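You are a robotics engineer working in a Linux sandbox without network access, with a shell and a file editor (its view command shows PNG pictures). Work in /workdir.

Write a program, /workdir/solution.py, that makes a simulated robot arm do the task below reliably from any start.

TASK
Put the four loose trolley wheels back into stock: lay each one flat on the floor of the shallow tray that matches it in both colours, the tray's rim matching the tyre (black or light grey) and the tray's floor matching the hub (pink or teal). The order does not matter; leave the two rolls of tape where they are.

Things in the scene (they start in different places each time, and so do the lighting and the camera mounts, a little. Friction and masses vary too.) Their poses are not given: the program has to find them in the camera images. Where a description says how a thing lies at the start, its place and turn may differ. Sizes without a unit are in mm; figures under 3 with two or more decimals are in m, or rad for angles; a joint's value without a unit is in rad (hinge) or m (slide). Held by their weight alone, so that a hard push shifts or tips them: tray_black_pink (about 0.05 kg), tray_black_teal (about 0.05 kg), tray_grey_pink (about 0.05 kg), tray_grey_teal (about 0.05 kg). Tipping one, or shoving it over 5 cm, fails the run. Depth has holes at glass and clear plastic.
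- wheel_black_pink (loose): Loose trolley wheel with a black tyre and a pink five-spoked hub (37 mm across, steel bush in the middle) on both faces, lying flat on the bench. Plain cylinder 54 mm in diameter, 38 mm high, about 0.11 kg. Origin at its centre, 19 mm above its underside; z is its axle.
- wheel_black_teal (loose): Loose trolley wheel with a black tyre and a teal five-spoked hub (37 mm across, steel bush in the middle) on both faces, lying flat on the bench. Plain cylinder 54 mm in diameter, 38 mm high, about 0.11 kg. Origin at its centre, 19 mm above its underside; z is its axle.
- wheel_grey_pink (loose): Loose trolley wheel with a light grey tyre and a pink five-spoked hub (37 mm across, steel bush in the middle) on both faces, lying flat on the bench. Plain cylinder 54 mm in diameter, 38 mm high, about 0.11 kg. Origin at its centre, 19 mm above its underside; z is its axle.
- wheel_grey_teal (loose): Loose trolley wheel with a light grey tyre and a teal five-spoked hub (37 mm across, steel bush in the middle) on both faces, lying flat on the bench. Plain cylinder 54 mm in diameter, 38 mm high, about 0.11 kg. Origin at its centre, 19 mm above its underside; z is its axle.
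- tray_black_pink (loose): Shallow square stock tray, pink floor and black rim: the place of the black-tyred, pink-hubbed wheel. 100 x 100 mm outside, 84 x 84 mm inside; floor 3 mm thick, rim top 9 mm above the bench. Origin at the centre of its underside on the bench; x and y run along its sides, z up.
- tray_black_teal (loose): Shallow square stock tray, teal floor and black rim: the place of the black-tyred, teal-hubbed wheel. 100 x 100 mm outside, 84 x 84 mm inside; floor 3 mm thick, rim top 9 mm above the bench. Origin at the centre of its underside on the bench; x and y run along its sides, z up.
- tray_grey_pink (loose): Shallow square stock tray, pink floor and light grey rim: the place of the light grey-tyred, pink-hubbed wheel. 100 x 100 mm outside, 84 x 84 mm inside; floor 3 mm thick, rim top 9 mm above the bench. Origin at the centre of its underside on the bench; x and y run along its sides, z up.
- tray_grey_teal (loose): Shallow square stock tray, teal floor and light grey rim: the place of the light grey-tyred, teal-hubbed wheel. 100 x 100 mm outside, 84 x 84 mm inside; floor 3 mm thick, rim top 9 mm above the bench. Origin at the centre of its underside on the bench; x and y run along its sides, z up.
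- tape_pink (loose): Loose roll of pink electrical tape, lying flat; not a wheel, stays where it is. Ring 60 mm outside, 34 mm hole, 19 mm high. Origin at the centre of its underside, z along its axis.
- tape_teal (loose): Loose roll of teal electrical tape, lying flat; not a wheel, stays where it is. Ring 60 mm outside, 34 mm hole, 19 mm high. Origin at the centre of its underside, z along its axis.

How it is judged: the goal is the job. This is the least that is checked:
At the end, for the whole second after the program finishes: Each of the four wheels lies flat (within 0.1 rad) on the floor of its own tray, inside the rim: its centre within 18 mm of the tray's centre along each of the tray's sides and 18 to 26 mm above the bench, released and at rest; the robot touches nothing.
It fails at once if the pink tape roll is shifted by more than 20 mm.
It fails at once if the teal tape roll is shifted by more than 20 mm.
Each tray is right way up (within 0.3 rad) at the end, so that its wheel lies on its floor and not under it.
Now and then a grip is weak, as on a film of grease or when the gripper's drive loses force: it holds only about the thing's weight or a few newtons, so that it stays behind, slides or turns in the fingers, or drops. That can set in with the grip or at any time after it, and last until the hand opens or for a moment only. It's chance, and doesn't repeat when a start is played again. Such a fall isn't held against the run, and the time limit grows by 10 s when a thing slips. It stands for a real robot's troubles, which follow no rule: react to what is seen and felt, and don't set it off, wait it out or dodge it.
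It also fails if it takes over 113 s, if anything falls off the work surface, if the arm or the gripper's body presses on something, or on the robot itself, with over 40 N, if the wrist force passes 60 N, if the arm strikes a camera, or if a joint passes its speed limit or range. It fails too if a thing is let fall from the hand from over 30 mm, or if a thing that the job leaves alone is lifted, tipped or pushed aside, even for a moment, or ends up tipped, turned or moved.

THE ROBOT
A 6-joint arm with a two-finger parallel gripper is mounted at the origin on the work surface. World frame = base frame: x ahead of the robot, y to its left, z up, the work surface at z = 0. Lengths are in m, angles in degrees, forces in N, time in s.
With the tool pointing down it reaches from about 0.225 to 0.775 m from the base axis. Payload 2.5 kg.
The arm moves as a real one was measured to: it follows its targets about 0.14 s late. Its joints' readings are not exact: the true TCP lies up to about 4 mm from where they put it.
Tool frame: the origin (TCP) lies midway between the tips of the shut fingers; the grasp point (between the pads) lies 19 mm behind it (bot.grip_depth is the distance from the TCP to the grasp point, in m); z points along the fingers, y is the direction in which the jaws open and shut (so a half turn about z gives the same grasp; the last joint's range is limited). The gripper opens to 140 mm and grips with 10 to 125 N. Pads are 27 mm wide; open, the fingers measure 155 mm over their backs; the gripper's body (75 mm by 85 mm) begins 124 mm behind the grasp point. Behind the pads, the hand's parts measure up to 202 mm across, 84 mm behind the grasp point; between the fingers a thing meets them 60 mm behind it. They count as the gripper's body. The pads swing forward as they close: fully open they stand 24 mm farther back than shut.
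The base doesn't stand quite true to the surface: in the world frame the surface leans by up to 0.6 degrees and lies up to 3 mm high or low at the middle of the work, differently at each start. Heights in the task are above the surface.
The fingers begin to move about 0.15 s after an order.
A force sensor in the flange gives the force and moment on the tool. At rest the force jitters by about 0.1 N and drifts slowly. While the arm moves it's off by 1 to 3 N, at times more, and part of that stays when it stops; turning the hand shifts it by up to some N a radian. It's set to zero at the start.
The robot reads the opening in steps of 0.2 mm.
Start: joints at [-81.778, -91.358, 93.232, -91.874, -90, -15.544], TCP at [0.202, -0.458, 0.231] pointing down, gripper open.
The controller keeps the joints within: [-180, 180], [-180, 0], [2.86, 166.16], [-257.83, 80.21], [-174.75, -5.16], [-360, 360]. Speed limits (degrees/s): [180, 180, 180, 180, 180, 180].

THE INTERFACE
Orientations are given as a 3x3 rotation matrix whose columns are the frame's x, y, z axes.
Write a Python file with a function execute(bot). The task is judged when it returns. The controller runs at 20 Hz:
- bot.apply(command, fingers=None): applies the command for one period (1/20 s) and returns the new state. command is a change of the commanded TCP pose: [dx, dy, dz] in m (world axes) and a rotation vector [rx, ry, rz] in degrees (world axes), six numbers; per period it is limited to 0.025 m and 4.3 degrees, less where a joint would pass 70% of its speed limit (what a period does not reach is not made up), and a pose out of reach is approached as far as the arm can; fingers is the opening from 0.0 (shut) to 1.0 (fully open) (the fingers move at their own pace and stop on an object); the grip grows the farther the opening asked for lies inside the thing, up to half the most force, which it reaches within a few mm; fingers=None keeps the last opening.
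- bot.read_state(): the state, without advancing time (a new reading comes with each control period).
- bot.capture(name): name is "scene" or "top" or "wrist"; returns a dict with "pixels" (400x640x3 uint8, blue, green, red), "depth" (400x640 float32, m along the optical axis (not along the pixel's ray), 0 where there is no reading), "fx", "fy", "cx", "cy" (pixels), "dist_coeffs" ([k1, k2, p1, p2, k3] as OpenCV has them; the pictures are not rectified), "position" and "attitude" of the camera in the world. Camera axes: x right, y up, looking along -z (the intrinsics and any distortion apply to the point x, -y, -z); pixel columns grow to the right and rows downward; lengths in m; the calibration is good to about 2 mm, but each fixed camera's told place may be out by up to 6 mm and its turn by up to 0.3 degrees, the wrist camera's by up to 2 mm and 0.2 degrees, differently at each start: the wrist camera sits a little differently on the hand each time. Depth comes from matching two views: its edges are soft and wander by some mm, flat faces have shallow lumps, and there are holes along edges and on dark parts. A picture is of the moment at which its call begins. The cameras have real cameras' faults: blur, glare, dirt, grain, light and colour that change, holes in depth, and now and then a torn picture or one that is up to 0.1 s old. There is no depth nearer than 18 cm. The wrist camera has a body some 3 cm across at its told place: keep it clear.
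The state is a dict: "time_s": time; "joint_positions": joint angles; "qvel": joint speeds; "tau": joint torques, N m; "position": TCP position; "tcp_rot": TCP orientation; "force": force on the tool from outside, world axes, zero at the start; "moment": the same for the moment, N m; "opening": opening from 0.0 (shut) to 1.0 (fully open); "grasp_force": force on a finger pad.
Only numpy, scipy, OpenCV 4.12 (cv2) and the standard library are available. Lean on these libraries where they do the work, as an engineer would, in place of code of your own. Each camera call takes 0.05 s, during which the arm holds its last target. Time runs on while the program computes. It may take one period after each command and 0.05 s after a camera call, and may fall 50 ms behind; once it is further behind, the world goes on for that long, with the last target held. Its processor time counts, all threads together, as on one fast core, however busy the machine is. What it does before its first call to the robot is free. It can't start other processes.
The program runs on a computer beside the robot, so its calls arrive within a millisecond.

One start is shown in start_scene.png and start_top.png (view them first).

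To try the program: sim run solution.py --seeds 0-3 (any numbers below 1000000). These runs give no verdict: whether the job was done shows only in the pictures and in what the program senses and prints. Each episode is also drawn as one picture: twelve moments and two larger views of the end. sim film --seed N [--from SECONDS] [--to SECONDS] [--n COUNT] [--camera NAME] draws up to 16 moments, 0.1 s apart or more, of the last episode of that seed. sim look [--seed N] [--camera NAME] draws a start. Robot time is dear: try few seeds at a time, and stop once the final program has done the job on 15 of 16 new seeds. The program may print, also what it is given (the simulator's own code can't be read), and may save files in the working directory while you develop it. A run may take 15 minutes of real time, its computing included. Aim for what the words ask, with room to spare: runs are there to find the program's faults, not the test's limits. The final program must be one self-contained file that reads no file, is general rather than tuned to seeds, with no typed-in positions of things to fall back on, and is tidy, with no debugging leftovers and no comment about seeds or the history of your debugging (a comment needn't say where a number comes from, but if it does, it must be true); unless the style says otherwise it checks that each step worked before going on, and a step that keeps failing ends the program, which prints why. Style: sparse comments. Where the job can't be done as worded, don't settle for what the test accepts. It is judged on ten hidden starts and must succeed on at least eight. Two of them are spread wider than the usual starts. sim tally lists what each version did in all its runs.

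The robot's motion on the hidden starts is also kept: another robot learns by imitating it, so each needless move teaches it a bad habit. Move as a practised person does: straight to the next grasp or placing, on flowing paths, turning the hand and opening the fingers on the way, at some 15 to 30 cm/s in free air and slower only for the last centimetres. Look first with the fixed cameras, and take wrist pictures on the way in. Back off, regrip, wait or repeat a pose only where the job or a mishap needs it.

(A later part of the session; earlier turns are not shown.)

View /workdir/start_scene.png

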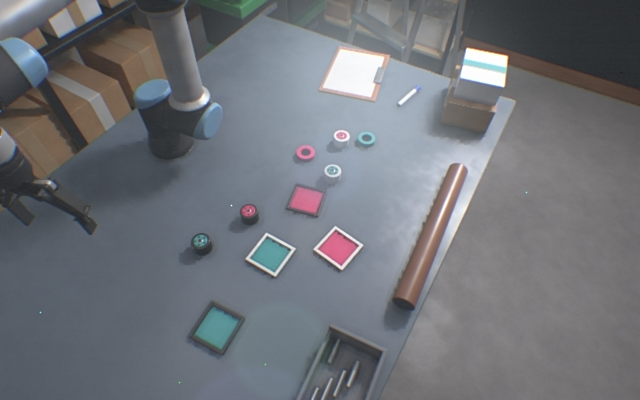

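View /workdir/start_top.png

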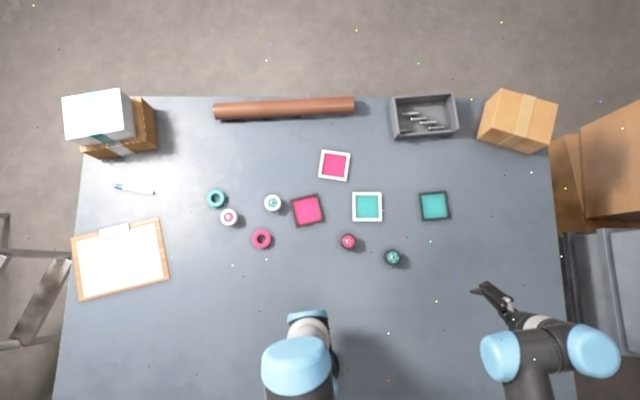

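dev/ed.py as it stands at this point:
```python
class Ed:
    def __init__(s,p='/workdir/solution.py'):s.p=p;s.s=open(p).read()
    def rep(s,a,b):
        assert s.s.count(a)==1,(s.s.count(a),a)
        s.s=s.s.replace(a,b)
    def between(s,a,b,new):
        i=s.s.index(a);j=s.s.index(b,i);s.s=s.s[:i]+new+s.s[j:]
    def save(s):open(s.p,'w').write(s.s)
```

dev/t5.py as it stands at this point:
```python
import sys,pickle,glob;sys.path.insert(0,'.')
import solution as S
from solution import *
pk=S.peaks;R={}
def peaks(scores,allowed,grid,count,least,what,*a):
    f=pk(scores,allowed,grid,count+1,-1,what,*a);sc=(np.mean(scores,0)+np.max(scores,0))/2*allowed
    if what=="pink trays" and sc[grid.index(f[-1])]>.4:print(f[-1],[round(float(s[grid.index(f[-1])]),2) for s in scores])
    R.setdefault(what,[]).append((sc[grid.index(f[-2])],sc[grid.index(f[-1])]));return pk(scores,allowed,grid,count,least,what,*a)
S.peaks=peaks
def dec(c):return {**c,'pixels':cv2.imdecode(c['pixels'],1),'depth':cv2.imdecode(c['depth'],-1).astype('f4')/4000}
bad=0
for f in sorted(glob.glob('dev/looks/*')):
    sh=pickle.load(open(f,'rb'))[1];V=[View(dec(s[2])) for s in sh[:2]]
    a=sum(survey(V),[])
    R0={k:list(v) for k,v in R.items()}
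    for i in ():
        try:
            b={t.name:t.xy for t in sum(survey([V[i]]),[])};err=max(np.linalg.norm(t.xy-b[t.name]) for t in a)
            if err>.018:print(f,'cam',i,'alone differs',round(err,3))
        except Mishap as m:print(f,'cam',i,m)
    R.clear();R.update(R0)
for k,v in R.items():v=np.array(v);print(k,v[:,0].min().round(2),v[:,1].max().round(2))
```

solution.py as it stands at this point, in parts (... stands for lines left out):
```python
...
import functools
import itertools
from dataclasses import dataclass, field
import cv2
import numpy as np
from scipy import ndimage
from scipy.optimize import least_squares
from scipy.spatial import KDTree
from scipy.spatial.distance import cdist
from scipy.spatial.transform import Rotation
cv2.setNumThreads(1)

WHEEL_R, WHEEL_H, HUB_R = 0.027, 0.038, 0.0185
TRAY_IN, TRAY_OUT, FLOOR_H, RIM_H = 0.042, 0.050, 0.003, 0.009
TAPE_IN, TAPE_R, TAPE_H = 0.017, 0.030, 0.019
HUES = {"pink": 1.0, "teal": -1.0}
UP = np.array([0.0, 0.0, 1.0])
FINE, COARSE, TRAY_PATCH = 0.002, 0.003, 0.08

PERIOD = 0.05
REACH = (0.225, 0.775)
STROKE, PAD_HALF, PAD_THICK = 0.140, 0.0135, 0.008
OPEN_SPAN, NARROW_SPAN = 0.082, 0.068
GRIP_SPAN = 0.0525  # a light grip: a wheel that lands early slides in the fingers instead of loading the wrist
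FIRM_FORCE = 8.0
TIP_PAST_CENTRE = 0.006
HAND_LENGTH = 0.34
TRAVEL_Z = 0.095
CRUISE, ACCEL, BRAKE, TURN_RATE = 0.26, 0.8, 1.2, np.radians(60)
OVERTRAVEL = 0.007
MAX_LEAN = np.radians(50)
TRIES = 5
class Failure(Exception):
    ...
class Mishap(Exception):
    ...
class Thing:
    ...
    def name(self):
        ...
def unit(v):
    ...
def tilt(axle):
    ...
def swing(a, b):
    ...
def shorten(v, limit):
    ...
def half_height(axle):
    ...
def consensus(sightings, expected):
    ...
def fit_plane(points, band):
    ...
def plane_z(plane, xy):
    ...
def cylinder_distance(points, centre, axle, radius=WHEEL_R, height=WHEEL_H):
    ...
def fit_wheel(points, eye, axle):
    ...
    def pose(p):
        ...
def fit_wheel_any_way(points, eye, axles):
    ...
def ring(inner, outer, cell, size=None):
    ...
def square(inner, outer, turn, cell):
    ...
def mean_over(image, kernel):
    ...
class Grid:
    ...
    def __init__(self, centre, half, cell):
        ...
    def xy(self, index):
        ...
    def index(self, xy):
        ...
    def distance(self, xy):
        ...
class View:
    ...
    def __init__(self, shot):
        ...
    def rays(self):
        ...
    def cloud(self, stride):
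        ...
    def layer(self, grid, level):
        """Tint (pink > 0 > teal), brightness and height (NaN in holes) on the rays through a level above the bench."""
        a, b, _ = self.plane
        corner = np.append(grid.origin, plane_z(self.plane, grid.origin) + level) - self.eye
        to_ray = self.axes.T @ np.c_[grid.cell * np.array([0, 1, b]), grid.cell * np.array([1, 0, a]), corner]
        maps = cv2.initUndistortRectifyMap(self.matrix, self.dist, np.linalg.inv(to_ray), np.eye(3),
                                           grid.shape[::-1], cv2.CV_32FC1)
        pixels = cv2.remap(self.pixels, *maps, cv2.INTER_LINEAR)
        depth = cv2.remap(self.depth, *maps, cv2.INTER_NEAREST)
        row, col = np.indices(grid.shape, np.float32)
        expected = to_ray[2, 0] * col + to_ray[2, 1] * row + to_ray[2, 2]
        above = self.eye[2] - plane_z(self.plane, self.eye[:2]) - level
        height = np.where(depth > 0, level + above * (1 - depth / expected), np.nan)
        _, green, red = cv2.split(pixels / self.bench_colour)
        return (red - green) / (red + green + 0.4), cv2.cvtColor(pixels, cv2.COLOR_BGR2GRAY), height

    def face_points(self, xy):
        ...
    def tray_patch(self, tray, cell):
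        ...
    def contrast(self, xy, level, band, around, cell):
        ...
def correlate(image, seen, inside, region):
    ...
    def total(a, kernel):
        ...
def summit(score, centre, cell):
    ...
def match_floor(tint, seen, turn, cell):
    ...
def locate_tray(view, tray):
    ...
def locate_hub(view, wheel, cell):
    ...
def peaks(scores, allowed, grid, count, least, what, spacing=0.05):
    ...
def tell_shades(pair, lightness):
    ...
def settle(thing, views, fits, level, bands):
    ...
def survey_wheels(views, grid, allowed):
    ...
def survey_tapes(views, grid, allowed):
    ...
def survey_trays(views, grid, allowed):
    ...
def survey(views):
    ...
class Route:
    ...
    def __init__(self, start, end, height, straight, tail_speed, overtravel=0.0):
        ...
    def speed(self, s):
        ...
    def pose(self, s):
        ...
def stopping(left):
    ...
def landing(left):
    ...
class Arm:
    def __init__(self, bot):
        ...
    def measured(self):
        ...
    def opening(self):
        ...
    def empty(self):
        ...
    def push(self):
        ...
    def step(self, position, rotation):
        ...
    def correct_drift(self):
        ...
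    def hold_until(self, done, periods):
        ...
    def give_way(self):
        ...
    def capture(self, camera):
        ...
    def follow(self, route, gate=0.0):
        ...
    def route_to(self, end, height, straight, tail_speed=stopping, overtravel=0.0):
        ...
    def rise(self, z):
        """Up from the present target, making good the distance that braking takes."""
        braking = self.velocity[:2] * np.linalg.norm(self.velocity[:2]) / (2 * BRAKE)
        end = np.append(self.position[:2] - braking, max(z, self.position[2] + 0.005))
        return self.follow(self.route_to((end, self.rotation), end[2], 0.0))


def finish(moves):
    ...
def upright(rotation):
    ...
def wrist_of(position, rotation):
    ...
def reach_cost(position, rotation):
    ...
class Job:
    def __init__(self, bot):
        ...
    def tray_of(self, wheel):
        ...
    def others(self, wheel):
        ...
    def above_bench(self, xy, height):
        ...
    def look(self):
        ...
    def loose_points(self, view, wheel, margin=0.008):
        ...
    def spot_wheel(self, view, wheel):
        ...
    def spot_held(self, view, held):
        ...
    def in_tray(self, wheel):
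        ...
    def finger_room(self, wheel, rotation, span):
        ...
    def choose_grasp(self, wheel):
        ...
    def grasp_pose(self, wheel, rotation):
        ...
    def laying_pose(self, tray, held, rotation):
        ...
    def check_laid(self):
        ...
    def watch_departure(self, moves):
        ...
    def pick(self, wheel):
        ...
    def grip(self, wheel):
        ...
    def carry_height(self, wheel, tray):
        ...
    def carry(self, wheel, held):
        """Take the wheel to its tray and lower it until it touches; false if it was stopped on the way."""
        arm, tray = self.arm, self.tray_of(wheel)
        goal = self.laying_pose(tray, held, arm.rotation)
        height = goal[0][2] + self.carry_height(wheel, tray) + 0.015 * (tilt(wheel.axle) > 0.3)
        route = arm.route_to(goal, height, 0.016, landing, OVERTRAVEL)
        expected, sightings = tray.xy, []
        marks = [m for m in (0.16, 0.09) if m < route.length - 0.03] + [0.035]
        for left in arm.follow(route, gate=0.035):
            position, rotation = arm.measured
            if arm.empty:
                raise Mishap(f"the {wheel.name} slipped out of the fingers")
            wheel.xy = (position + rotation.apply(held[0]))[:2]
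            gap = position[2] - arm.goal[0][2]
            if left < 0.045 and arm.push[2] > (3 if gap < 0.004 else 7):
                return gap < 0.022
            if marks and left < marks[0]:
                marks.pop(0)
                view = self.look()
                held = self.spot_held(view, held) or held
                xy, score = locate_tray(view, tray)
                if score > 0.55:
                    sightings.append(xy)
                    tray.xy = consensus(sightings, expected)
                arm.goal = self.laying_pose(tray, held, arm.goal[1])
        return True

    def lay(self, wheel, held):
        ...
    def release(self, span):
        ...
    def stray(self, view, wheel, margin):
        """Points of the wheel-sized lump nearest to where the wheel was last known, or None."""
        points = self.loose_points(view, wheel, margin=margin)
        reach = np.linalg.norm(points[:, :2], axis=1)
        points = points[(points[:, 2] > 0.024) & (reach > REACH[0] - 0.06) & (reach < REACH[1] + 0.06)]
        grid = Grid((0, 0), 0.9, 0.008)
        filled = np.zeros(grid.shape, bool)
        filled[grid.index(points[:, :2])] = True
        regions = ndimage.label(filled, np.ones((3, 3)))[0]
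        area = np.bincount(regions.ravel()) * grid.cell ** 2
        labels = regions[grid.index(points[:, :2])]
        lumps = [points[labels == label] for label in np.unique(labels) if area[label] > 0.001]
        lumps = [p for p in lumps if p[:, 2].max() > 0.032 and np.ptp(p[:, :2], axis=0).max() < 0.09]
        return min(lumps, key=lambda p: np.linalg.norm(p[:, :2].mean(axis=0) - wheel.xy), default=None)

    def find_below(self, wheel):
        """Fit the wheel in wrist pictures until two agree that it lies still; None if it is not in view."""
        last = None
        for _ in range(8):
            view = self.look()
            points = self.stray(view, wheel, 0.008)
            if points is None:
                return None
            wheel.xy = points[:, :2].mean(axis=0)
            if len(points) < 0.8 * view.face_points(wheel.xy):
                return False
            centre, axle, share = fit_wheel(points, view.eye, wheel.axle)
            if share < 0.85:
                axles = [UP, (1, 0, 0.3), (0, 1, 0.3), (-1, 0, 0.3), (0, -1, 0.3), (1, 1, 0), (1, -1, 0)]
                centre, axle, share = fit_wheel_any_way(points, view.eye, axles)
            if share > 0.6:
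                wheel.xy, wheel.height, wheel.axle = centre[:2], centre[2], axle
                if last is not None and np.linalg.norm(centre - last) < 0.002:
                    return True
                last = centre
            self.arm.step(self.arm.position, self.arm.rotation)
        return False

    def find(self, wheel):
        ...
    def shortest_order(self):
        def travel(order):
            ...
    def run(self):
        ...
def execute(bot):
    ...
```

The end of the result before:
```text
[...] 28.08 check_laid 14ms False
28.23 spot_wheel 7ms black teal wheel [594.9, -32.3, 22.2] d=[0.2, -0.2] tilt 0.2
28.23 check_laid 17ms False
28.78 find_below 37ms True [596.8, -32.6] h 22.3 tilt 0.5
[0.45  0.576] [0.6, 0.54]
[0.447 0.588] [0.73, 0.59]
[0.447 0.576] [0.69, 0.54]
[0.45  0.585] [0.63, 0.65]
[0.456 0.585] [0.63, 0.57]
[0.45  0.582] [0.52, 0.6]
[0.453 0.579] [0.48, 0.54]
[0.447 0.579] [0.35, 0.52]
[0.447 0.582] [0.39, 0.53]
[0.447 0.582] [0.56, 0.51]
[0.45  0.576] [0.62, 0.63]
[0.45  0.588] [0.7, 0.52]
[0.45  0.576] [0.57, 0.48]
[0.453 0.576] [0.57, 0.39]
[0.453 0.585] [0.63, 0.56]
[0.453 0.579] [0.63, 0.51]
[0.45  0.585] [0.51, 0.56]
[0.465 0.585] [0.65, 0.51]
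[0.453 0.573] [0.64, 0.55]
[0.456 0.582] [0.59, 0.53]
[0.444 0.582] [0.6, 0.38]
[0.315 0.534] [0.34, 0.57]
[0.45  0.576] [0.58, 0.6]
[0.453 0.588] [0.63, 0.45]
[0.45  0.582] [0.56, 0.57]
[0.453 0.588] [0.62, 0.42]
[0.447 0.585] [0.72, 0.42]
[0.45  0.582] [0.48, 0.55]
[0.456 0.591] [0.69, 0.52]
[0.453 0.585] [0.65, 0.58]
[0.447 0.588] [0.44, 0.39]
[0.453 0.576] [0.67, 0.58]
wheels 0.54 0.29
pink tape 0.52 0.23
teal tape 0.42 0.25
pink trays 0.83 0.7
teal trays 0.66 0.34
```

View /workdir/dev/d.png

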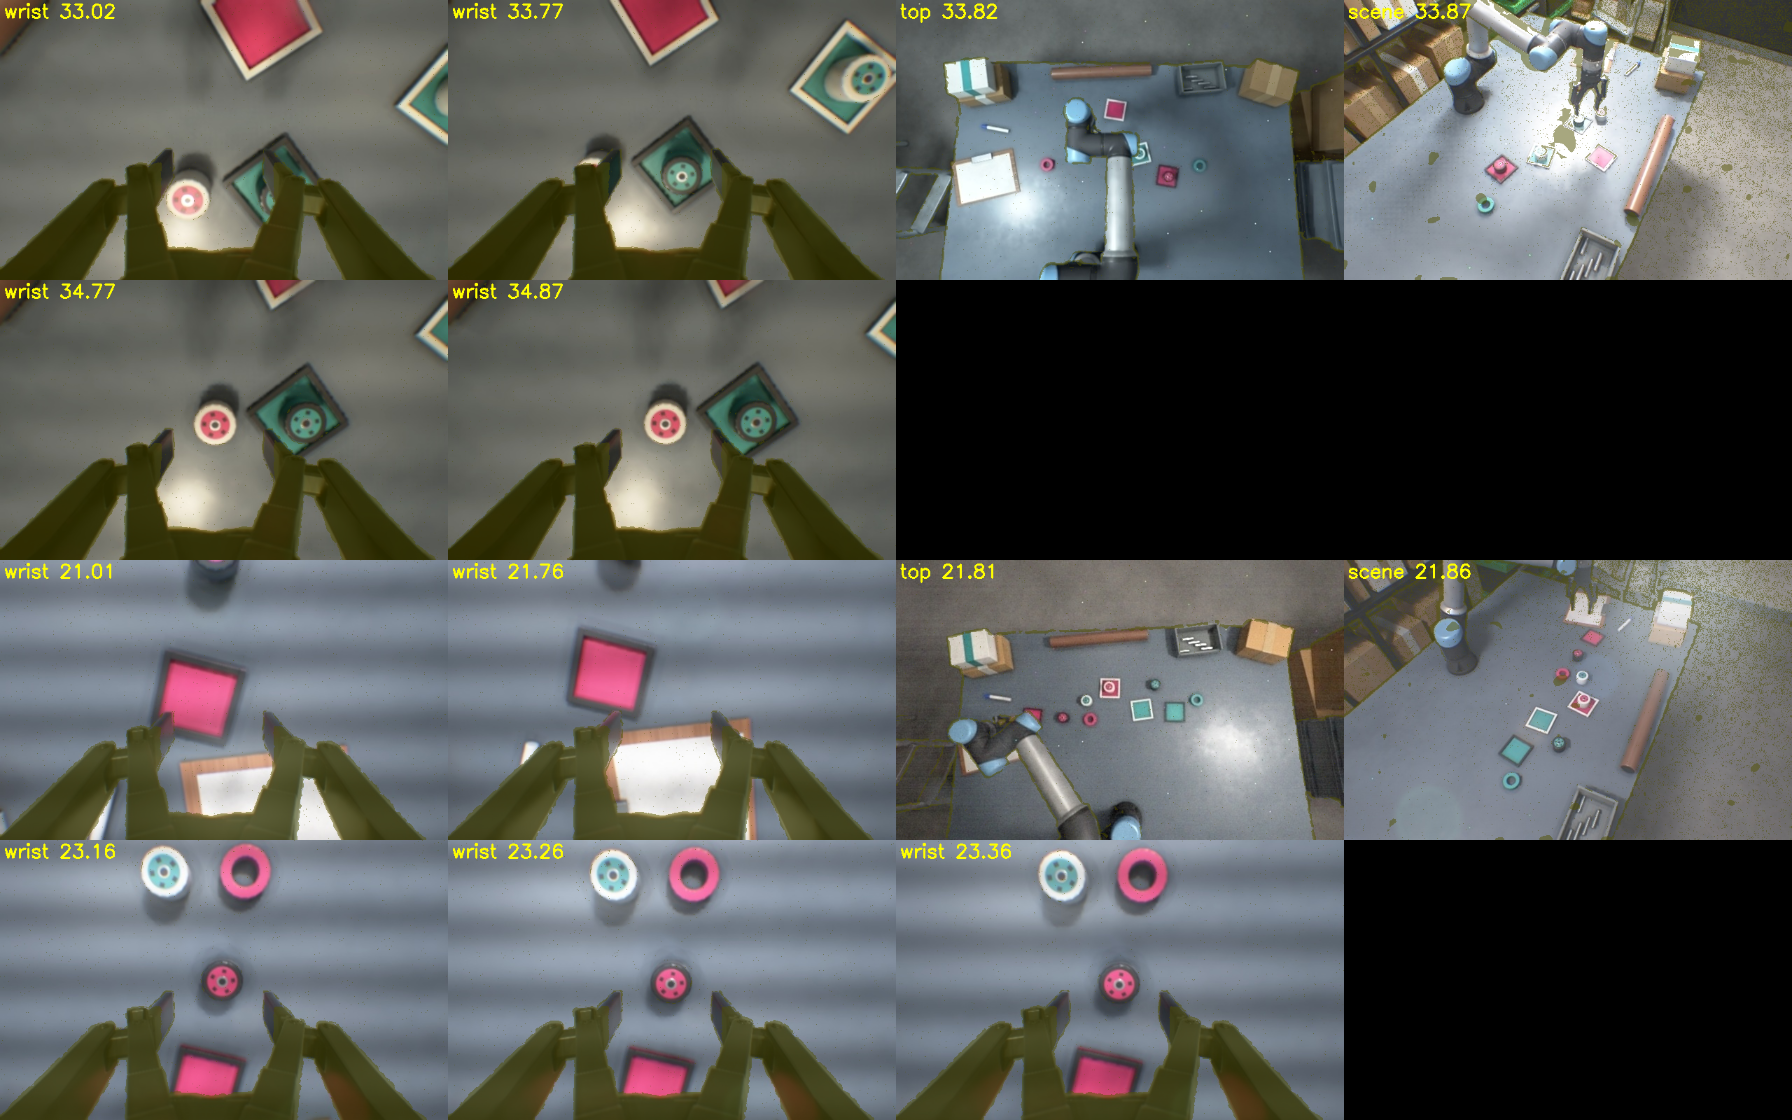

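```bash
cd /workdir; cat > dev/t6.py <<'E'
import sys,pickle;sys.path.insert(0,'.')
from solution import *
def dec(c):return {**c,'pixels':cv2.imdecode(c['pixels'],1),'depth':cv2.imdecode(c['depth'],-1).astype('f4')/4000}
ims=[]
for key,t in(('90937',33.02),('65994',21.01)):
    n,s,c=min(pickle.load(open(f'dev/r_{key}.pkl','rb'))[1],key=lambda x:abs(x[1]['time_s']-t))
    v=View(dec(c));P=v.cloud(2)[0];h=P[:,2]-plane_z(v.plane,P[:,:2]);print(s['position'],s['opening'])
    Q=(P-s['position'])@s['tcp_rot'];im=np.zeros((600,600,3),'u1')
    for q,z in zip(Q,h):
        if .024<z<.085:cv2.circle(im,(int(300+q[1]*2000),int(300-q[0]*2000)),1,(255-int(z*3000),128,int(z*3000)),-1)
    ims.append(im)
cv2.imwrite('dev/d.png',np.hstack(ims))
E
python3 dev/t6.py
```

View /workdir/dev/d.png

```text
[0.6221025  0.17851679 0.09476535] 0.5850428571428571
[0.4557992  0.47015813 0.09034438] 0.5850428571428571
```

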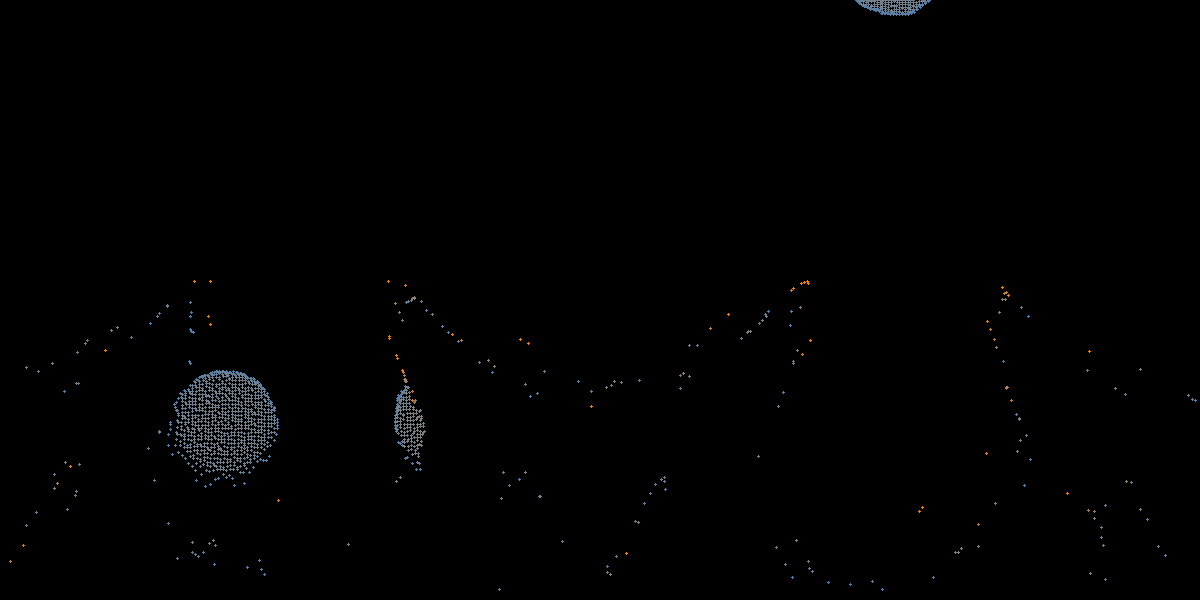

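```bash
cd /workdir; python3 - <<'E'
import sys;sys.path.insert(0,'dev')
from ed import Ed
e=Ed()
e.between("        filled = np.zeros(grid.shape, bool)","        area = ",'''        count = np.zeros(grid.shape)
        np.add.at(count, grid.index(points[:, :2]), 1)
        # Stray depth readings along the fingers' edges are far sparser than those on a wheel.
        dense = count > 0.2 * view.face_points(wheel.xy) * grid.cell ** 2 / (np.pi * WHEEL_R ** 2)
        regions = ndimage.label(dense, np.ones((3, 3)))[0]
''')
e.rep("for label in np.unique(labels) if area[label] > 0.001]","for label in np.unique(labels) if label and area[label] > 0.001]")
e.rep('''        _, green, red = cv2.split(pixels / self.bench_colour)
        return (red - green) / (red + green + 0.4), cv2''','''        blue, green, red = cv2.split(pixels / self.bench_colour)
        tint = np.minimum(red - green, np.maximum(4 * (blue - green), 0))  # brown has no blue in it
        return tint / (red + green + 0.4), cv2''')
e.rep('''        """Up from the present target, making good the distance that braking takes."""
''','''        """Up from the present target, making good the distance that braking takes."""
        if self.position[2] < self.measured[0][2] - 0.003:
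            self.step(np.append(self.position[:2], self.measured[0][2] + 0.008), self.rotation)
''')
e.rep('''                if last is not None and np.linalg.norm(centre - last) < 0.002:
''','''                if last is not None and np.linalg.norm(centre - last) < 0.002:
                    tray = self.tray_of(wheel)
                    xy, score = locate_tray(view, tray)
                    tray.xy = xy if score > TRAY_MATCH else tray.xy
''')
e.rep("if score > 0.55:","if score > TRAY_MATCH:")
e.rep("FINE, COARSE, TRAY_PATCH = 0.002, 0.003, 0.08\n","FINE, COARSE = 0.002, 0.003\nTRAY_PATCH, TRAY_MATCH = 0.08, 0.55\n")
e.save()
E
sed -i 's/for i in ()/for i in (0,1)/' dev/t5.py; python3 dev/t5.py; cat solution.py | sed -n '330,900p'
```

```text
dev/looks/r_41621.pkl cam 1 found 1 of 2 pink trays
dev/looks/r_58229.pkl cam 1 alone differs 0.027
dev/looks/r_6017.pkl cam 1 found 1 of 2 pink trays
dev/looks/r_72232.pkl cam 1 found 3 of 4 wheels
dev/looks/r_74667.pkl cam 0 alone differs 0.021
dev/looks/r_78417.pkl cam 0 alone differs 0.018
dev/looks/r_84043.pkl cam 0 found 1 of 2 teal trays
dev/looks/r_90883.pkl cam 0 found 0 of 1 teal tape
wheels 0.52 0.28
pink tape 0.52 0.23
teal tape 0.42 0.25
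pink trays 0.57 0.4
teal trays 0.66 0.34
    layers = [view.layer(grid, FLOOR_H) for view in views]
    trays = []
    for hue, sign in HUES.items():
        scores = [mean_over(np.clip(sign * tint / 0.12, 0, 1) * ~(height > 0.014), ring(0, TRAY_IN + 0.004, grid.cell))
                  for tint, _, height in layers]
        pair = [Thing("tray", hue, xy) for xy in peaks(scores, allowed, grid, 2, 0.25, f"{hue} trays", 0.09)]
        lightness = []
        for tray in pair:
            patches = [view.tray_patch(tray, COARSE) for view in views]
            fits = {turn: [summit(match_floor(tint, seen, turn, COARSE), tray.xy, COARSE) for tint, _, seen in patches]
                    for turn in np.radians(np.arange(0, 90, 5))}
            tray.turn = max(fits, key=lambda turn: sum(score for _, score in fits[turn]))
            bands = (square(TRAY_IN + 0.002, TRAY_OUT - 0.001, tray.turn, FINE),
                     square(TRAY_OUT + 0.007, TRAY_OUT + 0.015, tray.turn, FINE))
            lightness.append(settle(tray, views, fits[tray.turn], RIM_H, bands))
        tell_shades(pair, lightness)
        trays += pair
    return trays


def survey(views):
    grid = Grid((0.45, 0.0), (0.36, 0.72), COARSE)
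    reach = grid.distance((0, 0))
    allowed = (reach > REACH[0] - 0.03) & (reach < REACH[1] + 0.03)
    found = []
    for search in (survey_wheels, survey_tapes):
        found.append(search(views, grid, allowed))
        for thing in found[-1]:
            allowed &= grid.distance(thing.xy) > 0.055
    return (*found, survey_trays(views, grid, allowed))


# ---------------------------------------------------------------- motion

class Route:
    """An arc that leaves and arrives vertically, with its speed limits and the turn of the hand."""

    def __init__(self, start, end, height, straight, tail_speed, overtravel=0.0):
        (a, self.first), (d, self.last) = start, end
        self.end = d
        b, c = np.append(a[:2], max(height, a[2])), np.append(d[:2], max(height, d[2]))
        cut = shorten((c - b) / 2, 0.11)
        rise, fall = min(straight, b[2] - a[2]), min(straight, c[2] - d[2])
        t = np.linspace(0, 1, 40)[:, None]
        bends = [(1 - t) ** 2 * p + 2 * t * (1 - t) * q + t ** 2 * r
                 for p, q, r in ((a + rise * UP, b, b + cut), (c - cut, c, d + fall * UP))]
        corners = np.vstack([a, bends[0], np.linspace(b + cut, c - cut, 40), bends[1], d, d - overtravel * UP])
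        corners[1:-2, :2] *= np.maximum(1, REACH[0] / np.linalg.norm(corners[1:-2, :2], axis=1))[:, None]
        along = np.r_[0, np.cumsum(np.linalg.norm(np.diff(corners, axis=0), axis=1) + 1e-9)]
        self.length, self.total = along[-2], along[-1]
        self.s, step = np.linspace(0, self.total, int(self.total / 0.001) + 3, retstep=True)
        self.points = np.column_stack([np.interp(self.s, along, x) for x in corners.T])

        begin = min(rise + 0.01, (b[2] - a[2]))
        self.turning = (begin, max(self.length - fall - 0.02, begin + 0.005))
        self.turn = (self.last * self.first.inv()).as_rotvec()
        turn_speed = TURN_RATE * (self.turning[1] - begin) / (1.5 * np.linalg.norm(self.turn) + 1e-6)
        bend = np.linalg.norm(ndimage.gaussian_filter1d(np.gradient(np.gradient(self.points, step, axis=0), step, axis=0),
                                                        5, axis=0), axis=1)
        limit = np.minimum(CRUISE, np.sqrt(1.5 * ACCEL / (bend + 1e-6)))
        limit = np.minimum(limit, np.where((self.s >= begin) & (self.s <= self.turning[1]), turn_speed, np.inf))
        limit = np.minimum(limit, tail_speed(np.maximum(self.length - self.s, 0)))
        braking = limit ** 2 + 2 * ACCEL * self.s
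        self.limit = np.sqrt(np.minimum.accumulate(braking[::-1])[::-1] - 2 * ACCEL * self.s)

    def speed(self, s):
        return np.interp(s, self.s, self.limit)

    def pose(self, s):
        u = np.interp(s, self.turning, (0, 1))
        return (np.array([np.interp(s, self.s, x) for x in self.points.T]),
                Rotation.from_rotvec(self.turn * u * u * (3 - 2 * u)) * self.first)


def stopping(left):
    return 0.02 + np.sqrt(0.7 * left)


def landing(left):
    return 0.012 + 2.6 * left + 30 * left ** 2


class Arm:
    def __init__(self, bot):
        self.bot, self.state = bot, bot.read_state()
        self.position, self.rotation = self.measured
        self.goal = self.measured
        self.velocity, self.span, self.paused, self.held_back = np.zeros(3), STROKE, False, False
        self.commands = []
        self.forces = [self.state["force"]]

    @property
    def measured(self):
        return np.array(self.state["position"]), Rotation.from_matrix(self.state["tcp_rot"])

    @property
    def opening(self):
        return self.state["opening"] * STROKE

    @property
    def empty(self):
        return self.state["grasp_force"] < 0.5 and self.opening < GRIP_SPAN + 0.0005

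    @property
    def push(self):
        """Force on the tool beyond its recent level."""
        return self.forces[-1] - np.median(self.forces[-12:], axis=0)

    def step(self, position, rotation):
        """One period towards a pose, within what the controller carries out in full."""
        move, turn = position - self.position, (rotation * self.rotation.inv()).as_rotvec(degrees=True)
        wrist = wrist_of(self.position, self.rotation)
        base_turn = np.degrees(np.linalg.norm(wrist_of(position, rotation) - wrist) / np.linalg.norm(wrist[:2]))
        share = 1 / max(1, np.linalg.norm(move) / 0.024, np.linalg.norm(turn) / 4.2,
                        (np.linalg.norm(turn) + base_turn) / 5.8)
        self.state = self.bot.apply(np.r_[move, turn] * share, self.span / STROKE)
        self.position = self.position + move * share
        self.rotation = Rotation.from_rotvec(turn * share, degrees=True) * self.rotation
        self.forces.append(self.state["force"])
        self.commands = self.commands[-8:] + [np.r_[move, np.radians(turn)] * share]
        self.correct_drift()

    def correct_drift(self):
        """The lagging arm stays among its recent targets; if it does not, the controller dropped part of a command."""
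        position, rotation = self.measured
        behind = np.r_[position - self.position, (rotation * self.rotation.inv()).as_rotvec()]
        recent = np.vstack([np.zeros(6), -np.cumsum(self.commands[::-1], axis=0)])
        drift = behind - np.clip(behind, recent.min(axis=0), recent.max(axis=0))
        drift *= np.abs(drift) > np.repeat((0.002, 0.01), 3)
        self.position, self.rotation = self.position + drift[:3], Rotation.from_rotvec(drift[3:]) * self.rotation

    def hold_until(self, done, periods):
        for _ in range(periods):
            if done():
                return True
            self.step(self.position, self.rotation)
        return done()

    def give_way(self):
        """Take back the part of the command that the arm has not yet followed."""
        self.velocity = np.zeros(3)
        self.step(self.measured[0], self.rotation)

    def capture(self, camera):
        self.state = self.bot.read_state()
        self.paused = True
        return View(self.bot.capture(camera))

    def follow(self, route, gate=0.0):
        """Move along a route, yielding the distance left each period.

        Changes to self.goal are blended in; the last `gate` metres wait for them.
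        """
        self.goal, self.paused, self.held_back = (route.end, route.last), False, False
        s, speed, shift, twist = 0.0, 0.0, np.zeros(3), np.zeros(3)
        coast = np.append(self.velocity[:2], max(self.velocity[2], 0))
        coasted, pose = np.zeros(3), (self.position, self.rotation)
        while True:
            for _ in range(2 if self.paused else 1):
                coast = coast - shorten(coast, BRAKE * PERIOD)
                coasted = coasted + coast * PERIOD
                off = self.goal[0] - route.end - shift
                askew = (self.goal[1] * route.last.inv()).as_rotvec() - twist
                shift = shift + shorten(0.4 * off, 0.004)
                twist = twist + shorten(0.4 * askew, TURN_RATE * PERIOD)
                waiting = route.length - s < gate and (np.linalg.norm(off) > 0.004 or np.linalg.norm(askew) > 0.06)
                speed = min(speed + ACCEL * PERIOD, route.speed(s + speed * PERIOD / 2))
                if waiting or self.held_back:
                    speed = max(speed - 3 * ACCEL * PERIOD, 0)
                s = min(s + speed * PERIOD, route.total)
                position, rotation = route.pose(s)
                self.velocity = (position + shift + coasted - pose[0]) / PERIOD
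                pose = (position + shift + coasted, Rotation.from_rotvec(twist) * rotation)
            self.paused = False
            self.step(*pose)
            yield route.length - s
            if s >= route.total and np.linalg.norm(off) < 0.001 and np.linalg.norm(self.position - pose[0]) < 0.001:
                self.velocity = np.zeros(3)
                return

    def route_to(self, end, height, straight, tail_speed=stopping, overtravel=0.0):
        return Route((self.position, self.rotation), end, height, straight, tail_speed, overtravel)

    def rise(self, z):
        """Up from the present target, making good the distance that braking takes."""
        if self.position[2] < self.measured[0][2] - 0.003:
            self.step(np.append(self.position[:2], self.measured[0][2] + 0.008), self.rotation)
        braking = self.velocity[:2] * np.linalg.norm(self.velocity[:2]) / (2 * BRAKE)
        end = np.append(self.position[:2] - braking, max(z, self.position[2] + 0.005))
        return self.follow(self.route_to((end, self.rotation), end[2], 0.0))


def finish(moves):
    for _ in moves:
        pass


def upright(rotation):
    return swing(rotation.apply(UP), -UP) * rotation


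def wrist_of(position, rotation):
    return position - HAND_LENGTH * rotation.apply(UP)


def reach_cost(position, rotation):
    """How far a leaning hand puts the wrist outside comfortable reach."""
    wrist = np.linalg.norm(wrist_of(position, rotation)[:2])
    return 30 * max(0, 0.3 - wrist, wrist - max(0.72, np.linalg.norm(position[:2])))


# ---------------------------------------------------------------- the job

class Job:
    def __init__(self, bot):
        self.arm = Arm(bot)
        self.home = self.arm.position
        self.planes = []
        self.unchecked = None
        for tries_left in reversed(range(TRIES)):
            try:
                views = [self.arm.capture("top"), self.arm.capture("scene")]
                self.wheels, self.tapes, self.trays = survey(views)
                break
            except Mishap as why:
                if not tries_left:
                    raise Failure(f"the survey keeps failing: {why}")
        self.survey_plane = np.mean([view.plane for view in views], axis=0)
        points = views[0].cloud(2)[0]
        places = points[np.abs(points[:, 2] - plane_z(views[0].plane, points[:, :2]) - 0.06) < 0.035, :2]
        self.clutter = KDTree(places[cdist(places, [t.xy for t in self.wheels + self.tapes]).min(axis=1) > 0.05])

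    def tray_of(self, wheel):
        return next(t for t in self.trays if (t.hue, t.shade) == (wheel.hue, wheel.shade))

    def others(self, wheel):
        return [t for t in self.wheels + self.tapes if t is not wheel]

    def above_bench(self, xy, height):
        """A world point; the median keeps a stale picture from spoiling the bench level."""
        planes = self.planes[-5:] if len(self.planes) > 2 else self.planes + [self.survey_plane]
        return np.append(xy, np.median([plane_z(plane, xy) for plane in planes]) + height)

    def look(self):
        view = self.arm.capture("wrist")
        self.planes.append(view.plane)
        return view

    def loose_points(self, view, wheel, margin=0.008):
        """Points above the trays that belong neither to the hand nor to another thing; z is height above the bench."""
        points = view.cloud(2)[0]
        height = points[:, 2] - plane_z(view.plane, points[:, :2])
        raised = (height > RIM_H + 0.005) & (height < 0.085)
        position, rotation = self.arm.measured
        x, y, z = ((points[raised] - position) @ rotation.as_matrix()).T
        hand = (z < 0.004) & (np.abs(x) < 0.025) & (np.abs(np.abs(y) - self.arm.opening / 2 - 0.01) < 0.016)
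        points = np.c_[points[raised, :2], height[raised]][~hand]
        for thing in self.others(wheel):
            size = (TAPE_R, TAPE_H) if thing.kind == "tape" else (WHEEL_R, WHEEL_H)
            points = points[cylinder_distance(points, np.append(thing.xy, thing.height), thing.axle, *size) > margin]
        return points

    def spot_wheel(self, view, wheel):
        """(x, y, height) and axle of a wheel near where it is expected, or None."""
        points = self.loose_points(view, wheel)
        points = points[cylinder_distance(points, np.append(wheel.xy, wheel.height), wheel.axle) < 0.02]
        if len(points) < 0.5 * view.face_points(wheel.xy):
            return None
        centre, axle, share = fit_wheel(points, view.eye, wheel.axle)
        return (centre, axle) if share > 0.6 and np.linalg.norm(centre[:2] - wheel.xy) < 0.028 else None

    def spot_held(self, view, held):
        """Centre and axle of the wheel in the tool frame, or None."""
        position, rotation = self.arm.measured
        points = view.cloud(4)[0]
        points = (points[points[:, 2] - plane_z(view.plane, points[:, :2]) > RIM_H + 0.005] - position) @ rotation.as_matrix()
        points = points[(np.abs(points[:, 1]) < WHEEL_R - 0.005) & (np.linalg.norm(points - held[0], axis=1) < 0.045)]
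        if len(points) < 80:
            return None
        eye = rotation.inv().apply(view.eye - position)
        centre, axle, share = fit_wheel(points, eye, held[1])
        if share < 0.7:
            centre, axle, share = fit_wheel_any_way(points, eye, [(1, 0, 1), (-1, 0, 1), (1, 0, 0)])
        if share < 0.7 or abs(axle[1]) > 0.3:
            return None
        return centre * [1, 0, 1], unit(axle * [1, 0, 1])

    def in_tray(self, wheel):
        tray = self.tray_of(wheel)
        offset = Rotation.from_rotvec(-tray.turn * UP).apply(np.append(wheel.xy - tray.xy, 0))
        return np.abs(offset).max() < 0.016 and tilt(wheel.axle) < 0.07 and wheel.height < FLOOR_H + WHEEL_H / 2 + 0.0025

    def finger_room(self, wheel, rotation, span):
        pads = [(x, side * y, 0) for x in (-PAD_HALF, 0, PAD_HALF) for y in (span / 2, span / 2 + PAD_THICK)
                for side in (-1, 1)]
        places = wheel.xy + rotation.apply(pads)[:, :2]
        return min(cdist(places, [thing.xy for thing in self.others(wheel)]).min() - TAPE_R,
                   self.clutter.query(places, distance_upper_bound=0.05)[0].min())

    def choose_grasp(self, wheel):
        """The hand's orientation across the tyre that needs the least turn and leaves the fingers room."""
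        if tilt(wheel.axle) < np.radians(25):
            lean = swing(UP, wheel.axle if tilt(wheel.axle) > 0.06 else UP)
            options = [lean * Rotation.from_rotvec(yaw * UP, degrees=True) * upright(self.arm.rotation)
                       for yaw in range(-90, 91, 6)]
        else:
            # On its tyre: lean half of the way now and the other half when laying it down.
            options = []
            for face in (wheel.axle, -wheel.axle)[:1 + int(wheel.axle[2] < 0.15)]:
                z = -unit(face + UP)
                for y in (unit(np.cross(UP, face)), unit(np.cross(face, UP))):
                    options.append(Rotation.from_matrix(np.c_[np.cross(y, z), y, z]))
        centre = np.append(wheel.xy, wheel.height)
        return min(options, key=lambda r: (r * self.arm.rotation.inv()).magnitude() + reach_cost(centre, r)
                   + 150 * max(0, 0.022 - self.finger_room(wheel, r, OPEN_SPAN)))

    def grasp_pose(self, wheel, rotation):
        return self.above_bench(wheel.xy, wheel.height) + rotation.apply(UP) * TIP_PAST_CENTRE, rotation

    def laying_pose(self, tray, held, rotation):
        """The pose nearest to a given orientation that lays the held wheel flat in the tray."""
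        axle = rotation.apply(held[1] if held[1][2] < 0 else -held[1])
        lean = np.arccos(min(1, abs(held[1][2])))
        if lean < 0.07:
            rotation = upright(rotation)
        else:
            rotation = swing(axle, UP) * rotation
            excess = swing(rotation.apply(UP), -UP).as_rotvec() * max(0, 1 - MAX_LEAN / lean)
            rotation = Rotation.from_rotvec(excess) * rotation
            yaws = np.radians(np.arange(-180, 180, 15))
            rotation = Rotation.from_rotvec(UP * min(yaws, key=lambda yaw: abs(yaw) + reach_cost(
                np.append(tray.xy, 0), Rotation.from_rotvec(yaw * UP) * rotation))) * rotation
        centre = self.above_bench(tray.xy, FLOOR_H + half_height(rotation.apply(held[1])))
        return centre - rotation.apply(held[0]), rotation

    def check_laid(self):
        """Look back at the wheel just released; true once it is seen lying well."""
        wheel = self.unchecked
        fit = self.spot_wheel(self.look(), wheel)
        if fit is not None:
            (*xy, wheel.height), wheel.axle = fit
            wheel.xy = np.array(xy)
            if self.in_tray(wheel):
                self.unchecked = None
        return self.unchecked is None

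    def watch_departure(self, moves):
        """Pass the moves on, checking the last wheel as the hand lifts off it."""
        looks = 0
        for left in moves:
            if self.unchecked and self.arm.measured[0][2] > self.release_z + 0.015 + 0.015 * looks:
                looks += 1
                if not self.check_laid() and looks == 3:
                    break
            else:
                yield left
        if self.unchecked:
            raise Mishap(f"the {self.unchecked.name} is not seen flat in its tray")

    def pick(self, wheel):
        arm = self.arm
        rotation = self.choose_grasp(wheel)
        span = OPEN_SPAN if self.finger_room(wheel, rotation, OPEN_SPAN) > 0.005 else NARROW_SPAN
        goal = self.grasp_pose(wheel, rotation)
        route = arm.route_to(goal, max(TRAVEL_Z, goal[0][2] + 0.075), 0.03)
        expected, sightings = np.append(wheel.xy, wheel.height), []
        marks, spare_looks = [m for m in (0.18, 0.12) if m < route.length - 0.06] + [0.075], 4
        for left in self.watch_departure(arm.follow(route, gate=0.055)):
            arm.span = span if left > 0.002 else GRIP_SPAN
            if left < 0.05 and arm.push[2] > 10:
                arm.give_way()
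                raise Mishap(f"the fingers met something beside the {wheel.name}")
            if marks and left < marks[0]:
                marks.pop(0)
                fit = self.spot_wheel(self.look(), wheel)
                if fit is not None and abs(fit[1] @ wheel.axle) > np.cos(np.radians(15)):
                    sightings.append(fit[0])
                    *xy, wheel.height = consensus(sightings, expected)
                    wheel.xy = np.array(xy)
                    arm.goal = self.grasp_pose(wheel, rotation)
                # A finger may hide the wheel until the hand is right above it.
                arm.held_back = not marks and not sightings
                if arm.held_back and not spare_looks:
                    raise Mishap(f"the {wheel.name} is not where it was expected")
                if arm.held_back or (not marks and len(sightings) == 1 and left > 0.055):
                    spare_looks -= 1
                    marks.append(0.055 if sightings else 0.075)
        self.grip(wheel)
        return -TIP_PAST_CENTRE * UP, unit(rotation.inv().apply(wheel.axle if tilt(wheel.axle) > 0.06 else UP) * [1, 0, 1])

    def grip(self, wheel):
        arm = self.arm
        for _ in range(TRIES):
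            arm.span = GRIP_SPAN
            arm.hold_until(lambda: arm.state["grasp_force"] > FIRM_FORCE or arm.empty, 12)
            if arm.empty or arm.opening > 2 * WHEEL_R + 0.003:
                raise Mishap(f"the fingers did not close on the {wheel.name}")
            if arm.state["grasp_force"] > FIRM_FORCE:
                return
            print(f"{arm.state['time_s']:.1f} s: the grip on the {wheel.name} feels weak")
            self.release(NARROW_SPAN)
        raise Failure(f"the grip on the {wheel.name} stays weak")

    def carry_height(self, wheel, tray):
        """How high the wheel's underside travels: over whatever stands near the way."""
        way = np.linspace(wheel.xy, tray.xy, 40)
        tops = [2 * t.height for t in self.others(wheel) if np.linalg.norm(way - t.xy, axis=1).min() < 0.085]
        return max(tops + [TAPE_H, wheel.height - half_height(wheel.axle)]) + 0.027

    def carry(self, wheel, held):
        """Take the wheel to its tray and lower it until it touches; false if it was stopped on the way."""
        arm, tray = self.arm, self.tray_of(wheel)
        goal = self.laying_pose(tray, held, arm.rotation)
        height = goal[0][2] + self.carry_height(wheel, tray) + 0.015 * (tilt(wheel.axle) > 0.3)
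        route = arm.route_to(goal, height, 0.016, landing, OVERTRAVEL)
        expected, sightings = tray.xy, []
        marks = [m for m in (0.16, 0.09) if m < route.length - 0.03] + [0.035]
        for left in arm.follow(route, gate=0.035):
            position, rotation = arm.measured
            if arm.empty:
                raise Mishap(f"the {wheel.name} slipped out of the fingers")
            wheel.xy = (position + rotation.apply(held[0]))[:2]
            gap = position[2] - arm.goal[0][2]
            if left < 0.045 and arm.push[2] > (3 if gap < 0.004 else 7):
                return gap < 0.022
            if marks and left < marks[0]:
                marks.pop(0)
                view = self.look()
                held = self.spot_held(view, held) or held
                xy, score = locate_tray(view, tray)
                if score > TRAY_MATCH:
                    sightings.append(xy)
                    tray.xy = consensus(sightings, expected)
                arm.goal = self.laying_pose(tray, held, arm.goal[1])
        return True

    def lay(self, wheel, held):
        arm = self.arm
        for _ in range(TRIES):
            landed = self.carry(wheel, held)
            arm.give_way()
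            if landed:
                break
            held = self.spot_held(self.look(), held) or held
        else:
            raise Failure(f"something keeps stopping the {wheel.name} above its tray")
        self.release(OPEN_SPAN)
        wheel.height, wheel.axle = FLOOR_H + WHEEL_H / 2, UP
        self.unchecked, self.release_z = wheel, arm.position[2]

    def release(self, span):
        self.arm.span = span
        if not self.arm.hold_until(lambda: self.arm.opening > 2 * WHEEL_R + 0.004, 40):
            raise Failure("the fingers do not open")

    def stray(self, view, wheel, margin):
        """Points of the wheel-sized lump nearest to where the wheel was last known, or None."""
        points = self.loose_points(view, wheel, margin=margin)
        reach = np.linalg.norm(points[:, :2], axis=1)
        points = points[(points[:, 2] > 0.024) & (reach > REACH[0] - 0.06) & (reach < REACH[1] + 0.06)]
        grid = Grid((0, 0), 0.9, 0.008)
        count = np.zeros(grid.shape)
        np.add.at(count, grid.index(points[:, :2]), 1)
        # Stray depth readings along the fingers' edges are far sparser than those on a wheel.
        dense = count > 0.2 * view.face_points(wheel.xy) * grid.cell ** 2 / (np.pi * WHEEL_R ** 2)
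        regions = ndimage.label(dense, np.ones((3, 3)))[0]
        area = np.bincount(regions.ravel()) * grid.cell ** 2
        labels = regions[grid.index(points[:, :2])]
        lumps = [points[labels == label] for label in np.unique(labels) if label and area[label] > 0.001]
        lumps = [p for p in lumps if p[:, 2].max() > 0.032 and np.ptp(p[:, :2], axis=0).max() < 0.09]
        return min(lumps, key=lambda p: np.linalg.norm(p[:, :2].mean(axis=0) - wheel.xy), default=None)

    def find_below(self, wheel):
        """Fit the wheel in wrist pictures until two agree that it lies still; None if it is not in view."""
        last = None
        for _ in range(8):
            view = self.look()
            points = self.stray(view, wheel, 0.008)
            if points is None:
                return None
            wheel.xy = points[:, :2].mean(axis=0)
            if len(points) < 0.8 * view.face_points(wheel.xy):
                return False
            centre, axle, share = fit_wheel(points, view.eye, wheel.axle)
            if share < 0.85:
                axles = [UP, (1, 0, 0.3), (0, 1, 0.3), (-1, 0, 0.3), (0, -1, 0.3), (1, 1, 0), (1, -1, 0)]
                centre, axle, share = fit_wheel_any_way(points, view.eye, axles)
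            if share > 0.6:
                wheel.xy, wheel.height, wheel.axle = centre[:2], centre[2], axle
                if last is not None and np.linalg.norm(centre - last) < 0.002:
                    tray = self.tray_of(wheel)
                    xy, score = locate_tray(view, tray)
                    tray.xy = xy if score > TRAY_MATCH else tray.xy
                    return True
                last = centre
            self.arm.step(self.arm.position, self.arm.rotation)
        return False

    def find(self, wheel):
        """After a mishap: look under the hand, else with the fixed cameras, else with the arm out of their way."""
        arm = self.arm
        self.unchecked, arm.span = None, OPEN_SPAN
        finish(arm.rise(max(TRAVEL_Z, wheel.height + 0.075)))
        for attempt in range(2 * TRIES):
            found = self.find_below(wheel)
            if found:
                return
            if found is None:
                lumps = [self.stray(arm.capture(camera), wheel, 0.016) for camera in ("top", "scene")]
                places = [p[:, :2].mean(axis=0) for p in lumps if p is not None]
                if not places and attempt % 3 == 1:
                    finish(arm.follow(arm.route_to((self.home, upright(arm.rotation)), self.home[2], 0.0)))
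                    continue
                wheel.xy = min(places, key=lambda xy: np.linalg.norm(xy - wheel.xy), default=wheel.xy)
            if not REACH[0] < np.linalg.norm(wheel.xy) < REACH[1]:
                raise Failure(f"the {wheel.name} has rolled out of reach")
            above = np.append(wheel.xy, TRAVEL_Z + 0.025)
            finish(arm.follow(arm.route_to((above, upright(arm.rotation)), above[2], 0.0)))
        raise Failure(f"the {wheel.name} cannot be found")

    def shortest_order(self):
        def travel(order):
            stops = [self.arm.position[:2]] + [t.xy for w in order for t in (w, self.tray_of(w))]
            return np.linalg.norm(np.diff(stops, axis=0), axis=1).sum()
        return list(min(itertools.permutations(self.wheels), key=travel))

    def run(self):
        waiting, mishaps = self.shortest_order(), dict.fromkeys(self.wheels, 0)
        while waiting or self.unchecked:
            try:
                if waiting:
                    self.lay(waiting[0], self.pick(waiting[0]))
                    waiting.pop(0)
                else:
                    finish(self.watch_departure(self.arm.rise(TRAVEL_Z)))
            except Mishap as why:
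                print(f"{self.arm.state['time_s']:.1f} s: {why}")
                wheel = self.unchecked or waiting.pop(0)
                mishaps[wheel] += 1
                if mishaps[wheel] > TRIES:
                    raise Failure(f"too many mishaps with the {wheel.name}")
                self.find(wheel)
                if not self.in_tray(wheel):
                    waiting.insert(0, wheel)


def execute(bot):
    try:
        Job(bot).run()
        print("All four wheels were seen lying in their trays.")
    except (Failure, Mishap) as why:
        print(f"Stopped: {why}")
```

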